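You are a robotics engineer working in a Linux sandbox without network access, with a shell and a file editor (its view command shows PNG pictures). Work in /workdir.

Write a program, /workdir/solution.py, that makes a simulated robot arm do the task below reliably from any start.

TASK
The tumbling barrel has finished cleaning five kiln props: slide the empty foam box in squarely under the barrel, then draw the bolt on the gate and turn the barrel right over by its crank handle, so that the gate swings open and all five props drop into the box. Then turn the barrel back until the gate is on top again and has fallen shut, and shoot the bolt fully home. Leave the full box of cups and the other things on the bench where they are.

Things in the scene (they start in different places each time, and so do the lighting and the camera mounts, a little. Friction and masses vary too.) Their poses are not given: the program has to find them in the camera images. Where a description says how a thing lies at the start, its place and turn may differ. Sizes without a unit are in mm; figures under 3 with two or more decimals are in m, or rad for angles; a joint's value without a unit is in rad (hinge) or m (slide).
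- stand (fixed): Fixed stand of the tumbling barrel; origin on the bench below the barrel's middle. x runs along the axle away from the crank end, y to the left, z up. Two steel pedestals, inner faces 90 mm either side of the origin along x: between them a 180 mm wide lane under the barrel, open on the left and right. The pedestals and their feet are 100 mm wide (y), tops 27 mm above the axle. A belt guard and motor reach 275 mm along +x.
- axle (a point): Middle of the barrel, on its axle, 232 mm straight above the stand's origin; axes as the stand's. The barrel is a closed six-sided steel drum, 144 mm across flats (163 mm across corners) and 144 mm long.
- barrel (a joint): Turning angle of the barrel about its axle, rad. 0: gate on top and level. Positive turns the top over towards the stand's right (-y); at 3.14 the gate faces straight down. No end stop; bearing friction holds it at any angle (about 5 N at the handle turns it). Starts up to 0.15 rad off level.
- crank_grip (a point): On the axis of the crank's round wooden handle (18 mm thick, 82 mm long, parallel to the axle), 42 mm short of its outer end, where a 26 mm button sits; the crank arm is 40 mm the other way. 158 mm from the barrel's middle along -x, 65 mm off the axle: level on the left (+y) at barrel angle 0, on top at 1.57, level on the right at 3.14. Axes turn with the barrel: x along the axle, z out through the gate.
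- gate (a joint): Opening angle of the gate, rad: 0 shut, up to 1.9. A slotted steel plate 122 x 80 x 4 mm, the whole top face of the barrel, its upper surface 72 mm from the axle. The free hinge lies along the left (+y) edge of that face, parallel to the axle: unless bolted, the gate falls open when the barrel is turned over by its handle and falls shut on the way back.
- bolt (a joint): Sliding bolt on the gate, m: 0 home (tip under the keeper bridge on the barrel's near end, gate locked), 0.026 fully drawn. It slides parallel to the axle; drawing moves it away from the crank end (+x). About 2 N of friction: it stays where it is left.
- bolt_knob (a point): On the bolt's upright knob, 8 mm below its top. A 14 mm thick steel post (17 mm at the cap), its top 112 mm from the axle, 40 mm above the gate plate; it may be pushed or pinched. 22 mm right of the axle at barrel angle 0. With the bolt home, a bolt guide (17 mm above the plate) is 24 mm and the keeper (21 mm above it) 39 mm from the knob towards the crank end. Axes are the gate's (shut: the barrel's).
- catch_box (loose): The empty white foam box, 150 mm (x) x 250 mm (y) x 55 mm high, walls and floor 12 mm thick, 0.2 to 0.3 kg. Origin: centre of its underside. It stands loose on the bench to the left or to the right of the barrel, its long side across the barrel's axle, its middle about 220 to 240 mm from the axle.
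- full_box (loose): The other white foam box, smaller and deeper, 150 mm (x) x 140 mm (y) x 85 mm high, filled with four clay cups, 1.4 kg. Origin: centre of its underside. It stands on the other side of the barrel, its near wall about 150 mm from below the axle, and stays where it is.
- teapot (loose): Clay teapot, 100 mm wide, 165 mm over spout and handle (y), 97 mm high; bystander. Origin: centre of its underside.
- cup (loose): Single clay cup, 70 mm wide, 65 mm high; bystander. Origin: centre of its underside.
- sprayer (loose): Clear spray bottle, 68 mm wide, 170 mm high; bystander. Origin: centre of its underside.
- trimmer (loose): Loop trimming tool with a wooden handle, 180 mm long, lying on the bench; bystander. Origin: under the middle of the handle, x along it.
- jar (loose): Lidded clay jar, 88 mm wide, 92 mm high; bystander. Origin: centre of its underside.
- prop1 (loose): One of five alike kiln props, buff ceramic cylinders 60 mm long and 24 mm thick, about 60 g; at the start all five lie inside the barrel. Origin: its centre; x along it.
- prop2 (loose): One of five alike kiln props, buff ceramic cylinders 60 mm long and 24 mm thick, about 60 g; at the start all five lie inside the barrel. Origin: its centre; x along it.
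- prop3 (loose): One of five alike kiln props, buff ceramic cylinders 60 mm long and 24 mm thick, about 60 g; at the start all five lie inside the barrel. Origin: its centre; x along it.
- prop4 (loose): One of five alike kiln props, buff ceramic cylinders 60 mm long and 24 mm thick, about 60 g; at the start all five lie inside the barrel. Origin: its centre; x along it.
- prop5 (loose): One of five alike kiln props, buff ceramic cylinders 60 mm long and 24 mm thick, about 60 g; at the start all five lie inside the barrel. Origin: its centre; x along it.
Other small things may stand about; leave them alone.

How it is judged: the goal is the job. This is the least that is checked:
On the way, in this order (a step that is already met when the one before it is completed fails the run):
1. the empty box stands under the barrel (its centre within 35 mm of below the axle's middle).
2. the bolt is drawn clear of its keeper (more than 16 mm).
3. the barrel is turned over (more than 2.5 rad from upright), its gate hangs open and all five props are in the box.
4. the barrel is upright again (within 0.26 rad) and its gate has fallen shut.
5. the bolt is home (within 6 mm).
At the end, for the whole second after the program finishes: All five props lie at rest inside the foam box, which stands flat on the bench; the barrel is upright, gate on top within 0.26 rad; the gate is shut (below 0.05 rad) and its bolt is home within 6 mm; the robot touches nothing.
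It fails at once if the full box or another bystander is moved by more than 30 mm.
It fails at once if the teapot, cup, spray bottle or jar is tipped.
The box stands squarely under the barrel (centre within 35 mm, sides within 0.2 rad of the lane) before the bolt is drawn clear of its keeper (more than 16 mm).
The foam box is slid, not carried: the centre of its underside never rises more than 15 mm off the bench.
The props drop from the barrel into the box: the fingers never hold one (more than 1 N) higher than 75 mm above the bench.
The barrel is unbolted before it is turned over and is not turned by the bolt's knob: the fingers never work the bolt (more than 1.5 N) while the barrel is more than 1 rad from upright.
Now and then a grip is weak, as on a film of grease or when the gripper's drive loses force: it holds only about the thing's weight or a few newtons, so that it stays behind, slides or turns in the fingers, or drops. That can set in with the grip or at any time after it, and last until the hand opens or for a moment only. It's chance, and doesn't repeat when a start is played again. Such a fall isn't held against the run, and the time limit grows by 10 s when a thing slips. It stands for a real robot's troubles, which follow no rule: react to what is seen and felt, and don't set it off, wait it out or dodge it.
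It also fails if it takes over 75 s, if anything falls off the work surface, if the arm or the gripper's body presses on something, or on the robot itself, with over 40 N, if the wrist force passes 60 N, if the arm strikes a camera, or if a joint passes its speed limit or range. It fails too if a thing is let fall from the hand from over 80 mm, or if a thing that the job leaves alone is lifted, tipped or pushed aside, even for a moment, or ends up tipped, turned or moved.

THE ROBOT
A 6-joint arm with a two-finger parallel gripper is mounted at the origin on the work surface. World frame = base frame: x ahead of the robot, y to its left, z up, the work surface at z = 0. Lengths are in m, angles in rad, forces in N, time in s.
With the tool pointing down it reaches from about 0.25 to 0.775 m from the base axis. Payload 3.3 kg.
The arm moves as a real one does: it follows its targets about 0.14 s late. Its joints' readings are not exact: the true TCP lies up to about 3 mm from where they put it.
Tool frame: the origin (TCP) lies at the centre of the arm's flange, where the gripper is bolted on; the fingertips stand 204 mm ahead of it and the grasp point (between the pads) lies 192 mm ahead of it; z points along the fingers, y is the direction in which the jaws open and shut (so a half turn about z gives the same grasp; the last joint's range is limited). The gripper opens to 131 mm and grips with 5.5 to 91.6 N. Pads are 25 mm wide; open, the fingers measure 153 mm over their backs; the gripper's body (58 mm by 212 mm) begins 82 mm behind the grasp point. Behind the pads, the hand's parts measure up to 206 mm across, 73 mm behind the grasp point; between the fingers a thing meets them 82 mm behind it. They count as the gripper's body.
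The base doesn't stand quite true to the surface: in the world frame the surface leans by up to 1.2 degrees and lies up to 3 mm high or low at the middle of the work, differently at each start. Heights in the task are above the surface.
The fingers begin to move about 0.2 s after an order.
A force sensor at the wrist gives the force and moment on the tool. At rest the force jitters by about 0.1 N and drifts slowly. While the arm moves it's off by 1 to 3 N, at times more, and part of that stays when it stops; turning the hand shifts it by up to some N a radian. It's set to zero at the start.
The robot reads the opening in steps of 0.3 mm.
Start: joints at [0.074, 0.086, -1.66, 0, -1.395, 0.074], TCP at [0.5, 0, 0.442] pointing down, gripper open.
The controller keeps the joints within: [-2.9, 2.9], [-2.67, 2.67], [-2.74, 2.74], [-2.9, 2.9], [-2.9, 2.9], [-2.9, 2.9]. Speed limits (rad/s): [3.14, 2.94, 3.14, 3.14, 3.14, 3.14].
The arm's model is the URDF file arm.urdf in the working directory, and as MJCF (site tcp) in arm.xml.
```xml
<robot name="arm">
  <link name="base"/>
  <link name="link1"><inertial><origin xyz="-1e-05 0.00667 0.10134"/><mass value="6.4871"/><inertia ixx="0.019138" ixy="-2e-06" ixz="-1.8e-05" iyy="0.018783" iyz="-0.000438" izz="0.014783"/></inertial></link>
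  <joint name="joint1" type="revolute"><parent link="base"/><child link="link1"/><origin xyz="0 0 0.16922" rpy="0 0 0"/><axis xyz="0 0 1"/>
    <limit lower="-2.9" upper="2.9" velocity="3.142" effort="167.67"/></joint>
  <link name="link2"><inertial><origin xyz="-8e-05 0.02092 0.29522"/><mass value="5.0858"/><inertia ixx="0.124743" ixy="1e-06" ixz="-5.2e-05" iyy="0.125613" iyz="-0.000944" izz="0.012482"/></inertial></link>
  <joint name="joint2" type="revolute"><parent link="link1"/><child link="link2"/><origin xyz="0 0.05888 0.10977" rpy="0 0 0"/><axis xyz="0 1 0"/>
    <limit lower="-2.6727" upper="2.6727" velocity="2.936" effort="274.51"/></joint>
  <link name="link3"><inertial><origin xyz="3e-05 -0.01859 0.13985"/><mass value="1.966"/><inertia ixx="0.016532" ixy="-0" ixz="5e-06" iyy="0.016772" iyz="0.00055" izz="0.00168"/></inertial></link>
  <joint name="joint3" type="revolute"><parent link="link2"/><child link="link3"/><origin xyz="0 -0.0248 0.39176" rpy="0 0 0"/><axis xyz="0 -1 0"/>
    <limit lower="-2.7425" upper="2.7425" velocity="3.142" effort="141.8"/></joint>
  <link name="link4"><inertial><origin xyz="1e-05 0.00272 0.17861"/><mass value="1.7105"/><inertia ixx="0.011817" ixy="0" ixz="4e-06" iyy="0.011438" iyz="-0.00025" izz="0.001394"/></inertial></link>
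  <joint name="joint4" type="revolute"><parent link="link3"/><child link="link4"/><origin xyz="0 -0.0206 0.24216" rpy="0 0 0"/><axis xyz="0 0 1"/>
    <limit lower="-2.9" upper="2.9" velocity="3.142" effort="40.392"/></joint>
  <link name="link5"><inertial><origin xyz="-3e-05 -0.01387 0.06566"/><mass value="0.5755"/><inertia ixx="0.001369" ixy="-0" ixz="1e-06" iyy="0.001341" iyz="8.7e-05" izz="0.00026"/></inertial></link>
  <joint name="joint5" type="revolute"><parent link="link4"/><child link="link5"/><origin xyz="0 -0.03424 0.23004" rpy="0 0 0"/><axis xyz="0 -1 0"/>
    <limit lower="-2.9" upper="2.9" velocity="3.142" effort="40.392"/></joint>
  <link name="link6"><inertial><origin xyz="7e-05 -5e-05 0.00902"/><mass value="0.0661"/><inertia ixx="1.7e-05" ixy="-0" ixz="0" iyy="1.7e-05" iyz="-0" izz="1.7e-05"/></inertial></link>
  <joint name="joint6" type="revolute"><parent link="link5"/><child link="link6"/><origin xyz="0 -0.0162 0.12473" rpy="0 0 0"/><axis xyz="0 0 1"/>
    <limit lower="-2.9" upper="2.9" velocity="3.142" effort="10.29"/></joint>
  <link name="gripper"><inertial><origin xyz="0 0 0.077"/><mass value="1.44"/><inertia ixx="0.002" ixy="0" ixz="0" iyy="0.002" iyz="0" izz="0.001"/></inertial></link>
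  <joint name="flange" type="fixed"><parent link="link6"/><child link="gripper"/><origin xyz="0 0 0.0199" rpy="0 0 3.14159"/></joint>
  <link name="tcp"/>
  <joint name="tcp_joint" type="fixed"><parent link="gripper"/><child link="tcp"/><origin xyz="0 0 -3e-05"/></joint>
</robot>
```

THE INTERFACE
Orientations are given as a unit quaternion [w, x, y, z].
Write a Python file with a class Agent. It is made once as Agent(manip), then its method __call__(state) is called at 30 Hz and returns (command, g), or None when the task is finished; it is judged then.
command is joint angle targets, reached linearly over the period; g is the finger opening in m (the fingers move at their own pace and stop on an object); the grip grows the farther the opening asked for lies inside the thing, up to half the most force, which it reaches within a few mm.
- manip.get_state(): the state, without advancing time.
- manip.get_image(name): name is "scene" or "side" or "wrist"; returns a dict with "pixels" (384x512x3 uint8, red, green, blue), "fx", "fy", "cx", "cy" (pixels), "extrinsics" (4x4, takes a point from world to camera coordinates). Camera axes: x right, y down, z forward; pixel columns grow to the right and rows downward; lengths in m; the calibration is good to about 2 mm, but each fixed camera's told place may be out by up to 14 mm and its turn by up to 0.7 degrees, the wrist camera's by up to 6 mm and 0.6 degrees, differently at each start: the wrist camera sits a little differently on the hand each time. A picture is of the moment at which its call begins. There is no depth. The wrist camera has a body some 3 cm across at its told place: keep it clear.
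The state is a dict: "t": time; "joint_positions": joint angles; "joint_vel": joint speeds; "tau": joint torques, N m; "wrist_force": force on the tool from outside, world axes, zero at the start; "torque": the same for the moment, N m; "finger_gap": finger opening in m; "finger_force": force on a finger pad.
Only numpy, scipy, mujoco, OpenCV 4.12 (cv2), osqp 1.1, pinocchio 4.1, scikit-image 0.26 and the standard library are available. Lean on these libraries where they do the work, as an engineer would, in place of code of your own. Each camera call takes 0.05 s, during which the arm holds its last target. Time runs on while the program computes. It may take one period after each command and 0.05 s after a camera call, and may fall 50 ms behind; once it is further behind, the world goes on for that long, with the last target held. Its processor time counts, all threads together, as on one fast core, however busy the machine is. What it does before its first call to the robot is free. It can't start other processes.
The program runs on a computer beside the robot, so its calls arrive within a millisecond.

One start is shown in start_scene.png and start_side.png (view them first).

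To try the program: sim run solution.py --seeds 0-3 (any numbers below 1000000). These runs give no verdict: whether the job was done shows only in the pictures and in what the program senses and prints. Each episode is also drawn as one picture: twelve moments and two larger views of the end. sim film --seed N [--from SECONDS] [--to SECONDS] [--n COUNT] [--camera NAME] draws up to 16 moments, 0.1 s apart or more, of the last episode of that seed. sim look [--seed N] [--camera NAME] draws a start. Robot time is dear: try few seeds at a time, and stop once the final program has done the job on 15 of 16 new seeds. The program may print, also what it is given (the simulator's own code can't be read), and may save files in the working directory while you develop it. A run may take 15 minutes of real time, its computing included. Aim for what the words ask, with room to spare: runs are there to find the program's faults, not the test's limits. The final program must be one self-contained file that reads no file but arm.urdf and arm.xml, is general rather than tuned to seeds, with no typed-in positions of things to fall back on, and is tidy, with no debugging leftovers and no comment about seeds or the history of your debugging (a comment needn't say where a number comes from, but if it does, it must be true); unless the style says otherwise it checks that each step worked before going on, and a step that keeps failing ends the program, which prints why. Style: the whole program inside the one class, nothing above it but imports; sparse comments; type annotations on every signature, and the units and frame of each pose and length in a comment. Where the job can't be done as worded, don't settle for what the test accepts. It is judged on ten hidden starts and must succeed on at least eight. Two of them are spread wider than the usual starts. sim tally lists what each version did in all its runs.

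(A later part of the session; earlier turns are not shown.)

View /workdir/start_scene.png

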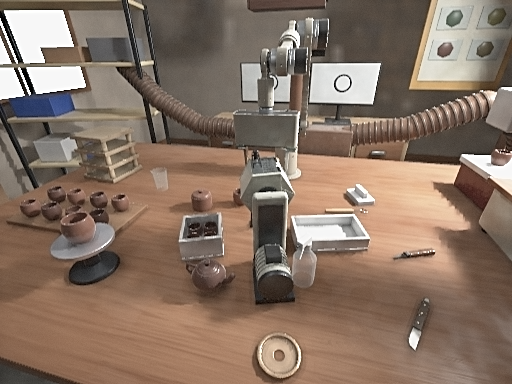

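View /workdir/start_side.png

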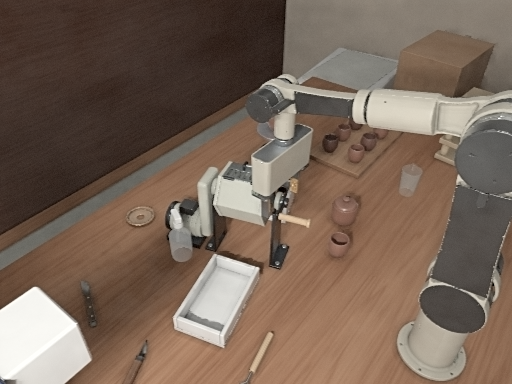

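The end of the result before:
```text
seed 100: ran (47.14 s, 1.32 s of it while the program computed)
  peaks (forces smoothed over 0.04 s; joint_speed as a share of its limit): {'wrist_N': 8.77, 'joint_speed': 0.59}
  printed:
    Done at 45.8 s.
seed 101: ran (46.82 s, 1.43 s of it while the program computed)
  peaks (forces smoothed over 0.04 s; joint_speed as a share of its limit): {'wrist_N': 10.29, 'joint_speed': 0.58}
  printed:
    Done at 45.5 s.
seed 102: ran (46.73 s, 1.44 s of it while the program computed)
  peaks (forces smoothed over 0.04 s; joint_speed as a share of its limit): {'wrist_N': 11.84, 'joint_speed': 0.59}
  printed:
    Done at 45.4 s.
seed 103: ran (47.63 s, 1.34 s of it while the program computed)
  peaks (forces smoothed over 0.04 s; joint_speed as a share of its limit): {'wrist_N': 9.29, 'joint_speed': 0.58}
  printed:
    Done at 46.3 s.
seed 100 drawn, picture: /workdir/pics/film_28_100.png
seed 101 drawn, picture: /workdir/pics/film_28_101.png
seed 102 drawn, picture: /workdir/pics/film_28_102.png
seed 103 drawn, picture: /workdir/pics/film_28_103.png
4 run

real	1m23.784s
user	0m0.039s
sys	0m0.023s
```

View /workdir/pics/film_28_100.png

```bash
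cd /workdir && for s in 100 101 102 103; do sim film --seed $s --camera wrist --from 36 --to 40 --n 9; done; sed -n 270,580p solution.py
```

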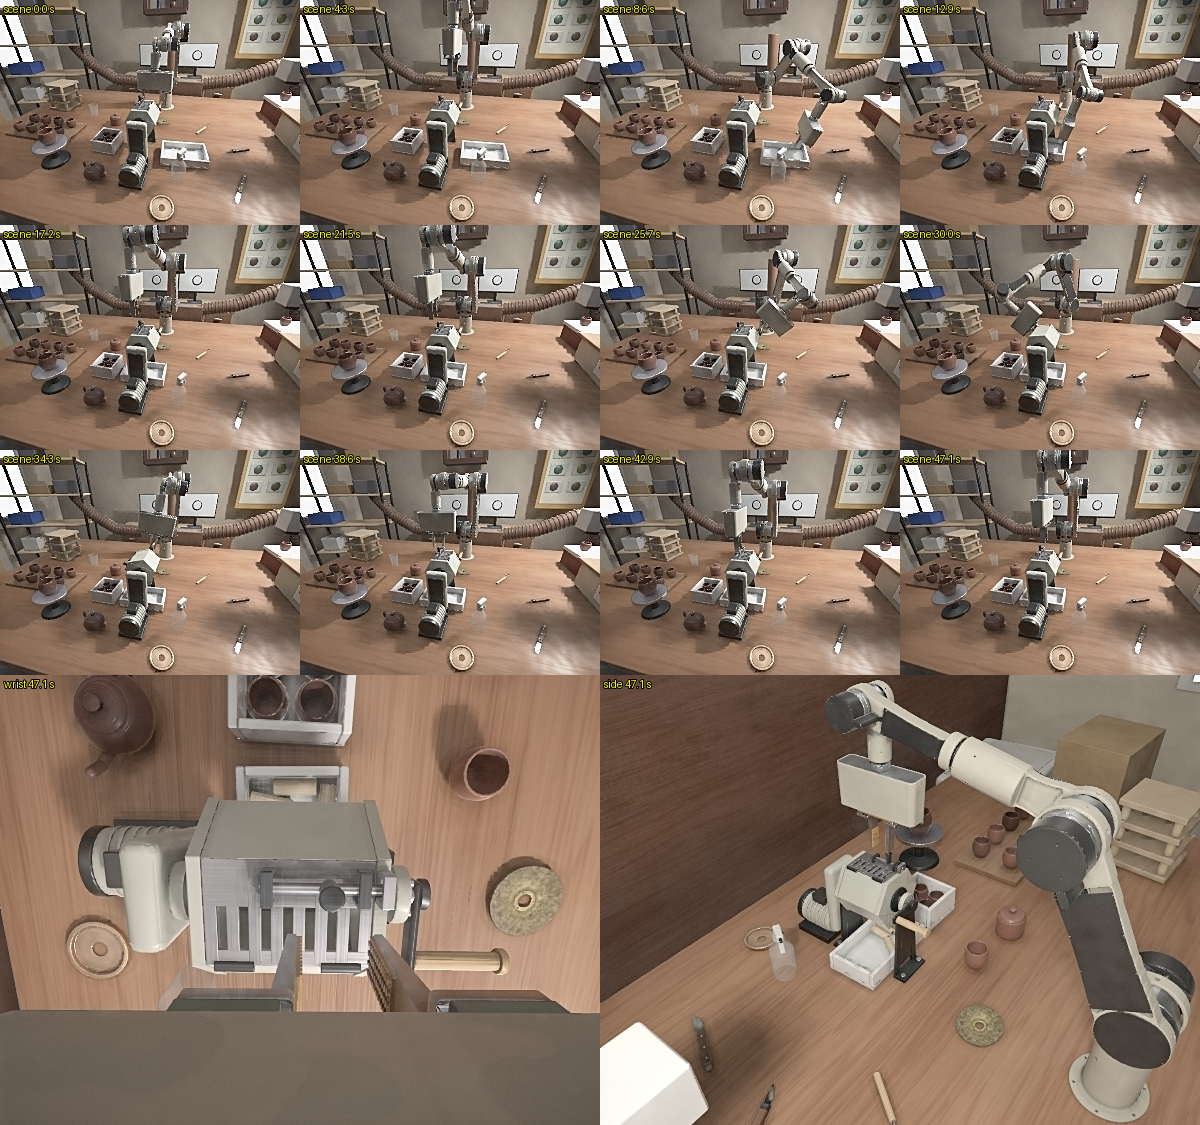

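```text
picture: /workdir/pics/part_1_100.png
picture: /workdir/pics/part_2_101.png
picture: /workdir/pics/part_3_102.png
picture: /workdir/pics/part_4_103.png
        ray = edges["point"] - eye
        rim = ((ray * edges["left"]).sum(1) * (ray * edges["right"]).sum(1) < 0) & np.isin(edges["part"], wanted)
        edges = {key: value[rim] for key, value in edges.items()}
        outward = np.cross(ray[rim], edges["along"])
        outward *= np.sign((outward * (edges["left"] + edges["right"])).sum(1))[:, None]
        turn = parts[edges["part"], :3, :3]
        seen = np.einsum("nij,nj->ni", turn, ray[rim])
        normal = np.einsum("nij,nj->ni", turn, outward)[:, :2]
        edges["normal"] = normal / (np.linalg.norm(normal, axis=1, keepdims=True) + 1e-12)
        edges["pixel"] = seen[:, :2] / np.maximum(seen[:, 2:], 1e-3) * view["focal"] + view["centre"]
        column, row = edges["pixel"].T
        height, width = view["free"].shape
        keep = (column > 4) & (column < width - 5) & (row > 4) & (row < height - 5)
        keep[keep] = view["free"][row[keep].astype(int), column[keep].astype(int)] > 0
        keep[keep] = self.unblocked(parts, seen[keep], edges["solid"][keep])
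        return {key: value[keep] for key, value in edges.items()}

    def project(self, view: dict[str, Any], edges: dict[str, np.ndarray], xs: np.ndarray) -> np.ndarray:
        """Pixel places of m samples for each of n estimates: (n, m, 2)."""
        parts = self.to_camera(view, xs)[:, None] @ self.frames(xs)
        seen = np.empty((len(xs), len(edges["part"]), 3))
        for part in np.unique(edges["part"]):
            own = edges["part"] == part
            seen[:, own] = edges["point"][own] @ parts[:, part, :3, :3].transpose(0, 2, 1) + parts[:, part, None, :3, 3]
        return seen[..., :2] / np.maximum(seen[..., 2:], 1e-3) * view["focal"] + view["centre"]

    def contrast(self, view: dict[str, Any], edges: dict[str, np.ndarray], places: np.ndarray) -> np.ndarray:
        """Strength of the expected step for m samples at (n, m, 2) pixel places."""
        weights = (edges["look"][:, :, None] * edges["normal"][:, None, :]).reshape(-1, 4).astype(np.float32)
        step = np.einsum("nmk,mk->nm", self.sample(view["slopes"], places), weights)
        return np.where(edges["either"], np.abs(step), step)

    def search(self, view: dict[str, Any], x: np.ndarray, wanted: tuple[int, ...],
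               offsets: dict[int, np.ndarray]) -> tuple[float, np.ndarray]:
        """Score and estimate of the best match on a grid of small offsets from x."""
        edges = self.outline(view, x, wanted)
        if len(edges["part"]) < 8:
            return 0.0, x
        grid = np.stack(np.meshgrid(*offsets.values()), axis=-1).reshape(-1, len(offsets))
        xs = np.tile(x, (len(grid), 1))
        xs[:, list(offsets)] += grid
        strength = self.contrast(view, edges, self.project(view, edges, xs))
        scores = np.tanh(strength / 0.08).sum(axis=1) / np.sqrt(len(edges["part"]))
        return float(scores.max()), xs[scores.argmax()]

    def sweep(self, view: dict[str, Any], x: np.ndarray, wanted: tuple[int, ...], index: int,
              values: np.ndarray, offsets: dict[int, np.ndarray]) -> np.ndarray:
        """Like search, but over a wide range of one quantity, which changes what is visible."""
        starts = np.tile(x, (len(values), 1))
        starts[:, index] = values
        return max((self.search(view, start, wanted, offsets) for start in starts), key=lambda found: found[0])[1]

    def refine(self, view: dict[str, Any], x: np.ndarray, wanted: tuple[int, ...]) -> np.ndarray:
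        """Robust iterated Kalman update starting at x. Returns each part's share of matched outline."""
        prior = np.linalg.inv(self.cov + np.diag(self.ARM_ERROR ** 2))
        for reach in (4.0, 3.0, 2.0, 2.0):  # pixels
            edges = self.outline(view, x, wanted)
            if len(edges["part"]) < 12:
                return np.zeros(5)
            shifts = np.arange(-reach, reach + 0.1, 0.25)
            profile = self.contrast(view, edges, edges["pixel"] + shifts[:, None, None] * edges["normal"])
            best = (profile * np.exp(-(shifts[:, None] / reach) ** 2 / 2)).argmax(axis=0)
            around = np.abs(shifts[:, None] - shifts[best]) <= 1
            peak = np.maximum(profile, 1e-6) ** 4 * around
            error = shifts @ peak / peak.sum(axis=0)
            strength = profile[best, np.arange(len(best))]
            found = (strength > 0.025) & (np.abs(error) < reach - 0.5)
            moved = self.project(view, edges, x + 1e-6 * np.eye(len(x))) - edges["pixel"]
            jacobian = (moved * edges["normal"]).sum(axis=2).T / 1e-6
            step = np.zeros(len(x))
            for _ in range(5):
                miss = error - jacobian @ step
                weight = found * np.tanh(strength / 0.08) / (1 + (miss / (0.3 * reach)) ** 2)
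                information = prior + jacobian.T @ (weight[:, None] * jacobian)
                step = np.linalg.solve(information, jacobian.T @ (weight * error) + prior @ (self.x - x))
            x = x + step
        self.x, self.cov = x, np.linalg.inv(information)
        matched = np.bincount(edges["part"], found & (np.abs(miss) < 1.2), 5)
        return matched / np.maximum(np.bincount(edges["part"], minlength=5), 10)

    def loosen(self, spread: dict[int, float]) -> None:
        """Forgets what was known of quantities that may have moved."""
        for index, sigma in spread.items():
            self.cov[index, :] = self.cov[:, index] = 0
            self.cov[index, index] = sigma ** 2

    def find_stand(self, view: dict[str, Any]) -> np.ndarray:
        """Rough estimate from the gate's slots and hinges, matched on a plan view at its height."""
        cell = 0.002  # m
        xs, ys = np.arange(0.3, 0.95, cell), np.arange(-0.4, 0.4, cell)  # m, world frame
        plan = self.plan_view(view, view["bright"], np.eye(4), self.AXLE_Z + self.GATE_Z, xs, ys)
        plan -= cv2.GaussianBlur(plan, (0, 0), 4)
        pattern = self.slot_pattern(cell)
        guesses = []
        for yaw in np.arange(-0.84, 0.85, 0.06):
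            turned = cv2.warpAffine(pattern, cv2.getRotationMatrix2D((40, 40), np.degrees(yaw), 1), (81, 81))
            _, score, _, (column, row) = cv2.minMaxLoc(cv2.matchTemplate(plan, turned, cv2.TM_CCORR_NORMED))
            guesses.append((score, xs[row + 40], ys[column + 40], yaw))
        near = np.linspace(-0.004, 0.004, 5)  # m
        offsets = {self.X: near, self.Y: near, self.Z: near[::2] * 1.5, self.YAW: np.array([-0.02, 0, 0.02])}
        found = []
        # The barrel may be off level, and the match may be out by one slot.
        for (_, gate_x, gate_y, yaw), angle, slot in product(sorted(guesses)[-3:], np.arange(-2, 3) * 0.1, (-1, 0, 1)):
            shift = self.pose(turn=(0, 0, yaw))[:2, :2] @ (slot * self.SLOT_PITCH, self.GATE_Z * np.sin(angle))
            x = self.x.copy()
            x[[self.X, self.Y, self.YAW, self.BARREL]] = gate_x + shift[0], gate_y + shift[1], yaw, angle
            found.append(self.search(view, x, (self.DRUM, self.PLATE), offsets))
        return max(found, key=lambda guess: guess[0])[1]

    def slot_pattern(self, cell: float) -> np.ndarray:
        """Plan view of the dark things on the gate, cell (m) to a pixel, high-passed."""
        fine = np.zeros((324, 324), np.float32)
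        for part, look, corners in self.solids():
            if look == self.DARK and part in (self.DRUM, self.PLATE) and corners[:, 2].min() > 60:
                self.fill(fine, corners[:, 1::-1] / 1000 / cell * 4 + 161.5, -1)
        pattern = cv2.resize(fine, (81, 81), interpolation=cv2.INTER_AREA)
        return pattern - cv2.GaussianBlur(pattern, (0, 0), 4)

    def find_side(self, view: dict[str, Any]) -> int:
        """+1 if the empty box is on the stand's left, -1 if on its right."""
        plain = {}
        for side in (1, -1):
            # The patch that only the empty box fills with white: m, stand frame.
            grid = (self.frame(self.STAND), 0.04, np.arange(-0.05, 0.05, 0.003), side * np.arange(0.17, 0.33, 0.003))
            shown = self.plan_view(view, view["free"], *grid) > 0
            white = (self.plan_view(view, view["red"], *grid) < 0.06) & (
                self.plan_view(view, view["bright"], *grid) > np.median(view["bright"][view["free"] > 0]) - 0.4)
            plain[side] = (white & shown).sum() / (shown.sum() + 1)
        return max(plain, key=plain.get)

    def find_box(self, view: dict[str, Any], x: np.ndarray, places: np.ndarray) -> np.ndarray:
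        """Rough box pose, searched about the given places along the lane (m, stand y)."""
        x = x.copy()
        x[[self.BOX_X, self.BOX_YAW]] = 0  # the offsets below: m and rad, stand frame
        x = self.sweep(view, x, (self.BOX,), self.BOX_Y, places, {
            self.BOX_X: np.arange(-0.06, 0.061, 0.004), self.BOX_Y: np.arange(-0.016, 0.017, 0.004),
            self.BOX_YAW: np.arange(-0.4, 0.41, 0.04)})
        near = np.linspace(-0.006, 0.006, 9)
        return self.search(view, x, (self.BOX,), {
            self.BOX_X: near, self.BOX_Y: np.arange(-0.024, 0.0245, 0.001), self.BOX_YAW: near * 7})[1]

    def find_angle(self, view: dict[str, Any], wanted: tuple[int, ...], spread: float, reach: float) -> np.ndarray:
        """The estimate with the barrel turned by up to spread (rad) and shifted by up to reach (m)."""
        near = np.arange(-reach, reach + 1e-6, 0.0015)
        return self.sweep(view, self.x, wanted, self.BARREL,
                          self.x[self.BARREL] + np.arange(-spread, spread + 0.01, 0.1),
                          {self.BARREL: np.linspace(-0.04, 0.04, 5), self.X: near, self.Y: near})

    def register(self, view: dict[str, Any], wanted: tuple[int, ...], reach: float) -> np.ndarray:
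        """The estimate with the stand shifted by up to reach (m) to match the picture."""
        shifts = np.arange(-reach, reach + 1e-6, 0.0015)
        return self.search(view, self.x, wanted, {self.X: shifts, self.Y: shifts})[1]

    def prop_map(self, view: dict[str, Any]) -> np.ndarray:
        """Per pixel: 1 on buff seen through the box's opening, -1 on foam or a seam, 0 where hidden."""
        opening = self.block((-0.062, 0.062), (-0.112, 0.112), (0.055,))  # m, box frame
        drum = self.rod((-0.075, 0.075), 0, 0, 0.086, 6)  # m, barrel frame
        shown = np.zeros_like(view["free"])
        self.fill(shown, self.pixels(view, self.frame(self.BOX), opening), 1)
        self.fill(shown, self.pixels(view, self.frame(self.DRUM), drum), 0)
        if not shown.any():
            return shown.astype(np.float32)
        green, blue = cv2.split(cv2.GaussianBlur(view["rgb"], (0, 0), 0.8))[1:]
        yellow = (green - blue) / (green + blue + 20)
        foam, buff = np.percentile(yellow[shown > 0], (25, 92))
        seam = cv2.morphologyEx(view["bright"], cv2.MORPH_BLACKHAT, np.ones((7, 7))) > 0.25
        prop = (yellow > foam + max((buff - foam) / 2, 0.018)) & ~seam
        prop = remove_small_holes(prop, max_size=130)  # the props' bores
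        return np.where(prop, 1, -1).astype(np.float32) * shown

    def count_props(self, view: dict[str, Any]) -> int:
        """Counts props by laying cylinders in the box, one by one, over the buff still unexplained."""
        # Candidate poses, lying or standing: m, box frame. Core and shell: m, prop frame.
        turns = [self.pose((0, 0, 0.026), (0, 0, yaw)) for yaw in np.arange(18) * np.pi / 18]
        turns.append(self.pose((0, 0, 0.042), (0, np.pi / 2, 0)))
        grid = np.stack(np.meshgrid(np.arange(-0.054, 0.055, 0.003), np.arange(-0.105, 0.106, 0.003), 0), axis=-1)
        poses = (self.pose(grid.reshape(-1, 1, 3)) @ np.array(turns)).reshape(-1, 4, 4)
        core = self.rod((-0.028, -0.017, -0.006, 0.006, 0.017, 0.028), 0, 0, 0.011, 5)
        shell = self.rod((-0.031, 0.031), 0, 0, 0.013)
        points = core @ poses[:, :3, :3].transpose(0, 2, 1) + poses[:, None, :3, 3]
        fits = (np.abs(points[..., :2]) < (0.066, 0.116)).all(axis=(1, 2))
        poses, box, labels = poses[fits], self.frame(self.BOX), self.prop_map(view)
        columns, rows = np.rint(self.pixels(view, box, points[fits])).astype(int).T
        places = np.ravel_multi_index((rows, columns), labels.shape, mode="clip")
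        ray = poses[:, :3, 3] - np.linalg.inv(view["extrinsics"] @ box)[:3, 3]
        end_on = np.abs((ray * poses[:, :3, 0]).sum(axis=1)) / np.linalg.norm(ray, axis=1)
        area = np.sqrt(1 - end_on ** 2) + 0.31 * end_on  # as a share of a prop seen from the side
        steps = np.abs(np.diff(view["bright"].take(places).reshape(6, 5, -1), axis=0))
        count = 0
        for _ in range(self.PROPS + 1):
            values = labels.take(places)
            gain = values.mean(axis=0) * area
            # A prop's shading hardly changes along its length.
            fresh = (values != 0).reshape(6, 5, -1)
            pairs = fresh[1:] & fresh[:-1]
            rough = ((steps * pairs).sum(axis=(0, 1)) + 0.3) / (pairs.sum(axis=(0, 1)) + 3)
            best = (gain * np.exp(-rough / 0.3)).argmax()
            count += int(gain[best] > 0.22)
            covered = np.zeros_like(view["free"])
            self.fill(covered, self.pixels(view, box @ poses[best], shell), 1)
            labels[(covered > 0) & (labels > 0)] = 0
        return count

    # --------------------------------------------------------------------- arm

    def forward(self, q: np.ndarray) -> np.ndarray:
        """World pose of the grasp point at joint angles q."""
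        self.arm_data.qpos[:] = q
        mujoco.mj_kinematics(self.arm, self.arm_data)
        out = np.eye(4)
        out[:3, :3] = self.arm_data.site_xmat[0].reshape(3, 3)
        out[:3, 3] = self.arm_data.site_xpos[0] + self.GRASP_AHEAD * out[:3, 2]
        return out

    def inverse(self, goal: np.ndarray, q: np.ndarray) -> np.ndarray | None:
        """Joint angles near q for a world pose of the grasp point, or None if out of reach."""
        jacobian = np.zeros((6, 6))
        for _ in range(40):
            now = self.forward(q)
            turn = Rotation.from_matrix(goal[:3, :3] @ now[:3, :3].T).as_rotvec()
            error = np.r_[goal[:3, 3] - now[:3, 3], turn]
            if np.linalg.norm(error) < 2e-5:
                return q if (np.abs(q) < self.JOINT_LIMIT).all() and q[2] < -0.3 else None
            mujoco.mj_comPos(self.arm, self.arm_data)
            mujoco.mj_jac(self.arm, self.arm_data, jacobian[:3], jacobian[3:], now[:3, 3], self.arm.site_bodyid[0])
            step = np.linalg.solve(jacobian.T @ jacobian + 1e-5 * np.eye(6), jacobian.T @ error)
            q = q + step / max(1.0, np.abs(step).max() / 0.3)
        return None

    def here(self) -> np.ndarray:
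        """The hand pose last commanded."""
        return np.linalg.inv(self.frame(self.STAND)) @ self.forward(self.q)

    def reachable(self, hand: np.ndarray) -> bool:
        return self.inverse(self.frame(self.STAND) @ hand, self.q) is not None

    def within_reach(self, hand: np.ndarray) -> np.ndarray:
        """The hand pose, drawn towards the crank end as far as the arm's reach demands."""
        options = (self.pose((-back, 0, 0)) @ hand for back in np.arange(0, 0.2, 0.02))  # m, stand x
        return next(filter(self.reachable, options), hand)

    def force(self) -> np.ndarray:
        """Wrist force (N) in stand axes."""
        return self.frame(self.STAND)[:3, :3].T @ self.state["wrist_force"]

    def wait(self, seconds: float) -> Steps:
        for _ in range(round(seconds / self.DT)):
            yield

    def solve(self, goal: np.ndarray, q: np.ndarray) -> np.ndarray:
        """Like inverse, but a world pose out of reach ends the job."""
        found = self.inverse(goal, q)
        if found is None:
            raise self.Failure("a pose is out of the arm's reach")
        return found

    def follow(self, path: Callable[[float], np.ndarray], seconds: float, limit: float,
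               steady: bool = False, widest: float = np.inf, unloaded: np.ndarray | None = None) -> Steps:
        """Moves along hand poses path(0..1).

        Stops and returns False if the force changes by limit (N) or the jaws give way to widest (m).
        Given the unloaded force reading (N), it keeps the held box resting lightly on the bench.
        """
        stand, joints = self.frame(self.STAND), [self.q]
        for share in np.linspace(0, 1, 9)[1:]:
            joints.append(self.solve(stand @ path(share), joints[-1]))
        seconds = max(seconds, 1.875 * 8 * np.abs(np.diff(joints, axis=0)).max() / self.JOINT_SPEED)
        ticks = int(np.ceil(seconds / self.DT))
        rest, rise = self.force() if unloaded is None else unloaded, 0.0
        for tick in range(1, ticks + 4):
            time = min(tick / ticks, 1.0)
            share = time if steady else time ** 3 * (10 - 15 * time + 6 * time ** 2)
            load = self.force() - rest
            if np.linalg.norm(load) > limit or self.state["finger_gap"] > widest:
                self.q = np.array(self.state["joint_positions"])
                return False
            if unloaded is not None:
                rise = np.clip(rise + 0.0004 * self.DT * (load[2] - 1.5), -0.004, 0.005)  # m, stand z
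            self.q = self.solve(stand @ self.pose((0, 0, rise)) @ path(share), self.q)
            yield
        return True

    def approach(self, goal: np.ndarray, speed: float, limit: float = 10.0) -> Steps:
        """Straight move at a mean speed (m/s); returns False on meeting something."""
        start = self.here()
        seconds = 0.25 + np.linalg.norm(goal[:3, 3] - start[:3, 3]) / speed
        return (yield from self.follow(lambda share: self.blend(start, goal, share), seconds, limit))

    def move(self, goal: np.ndarray, speed: float = 0.35) -> Steps:
        """Straight move through free space."""
        if not (yield from self.approach(goal, speed, 22.0)):
            raise self.Failure("the hand ran into something")

    def set_jaws(self, opening: float) -> Steps:
        """Orders an opening (m) and waits until the fingers stand still."""
        self.opening = opening
        yield from self.wait(0.3)
        for _ in range(45):
            before = self.state["finger_gap"]
            yield from self.wait(0.07)
            if abs(self.state["finger_gap"] - before) < 0.0005:
                return

    def look(self) -> Steps:
        """Lets the arm settle and returns a wrist view."""
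        yield from self.wait(0.1)
        return self.make_view(self.manip.get_image("wrist"), self.state)

    # -------------------------------------------------------------------- task

    def job(self) -> Steps:
```

View /workdir/pics/part_1_100.png

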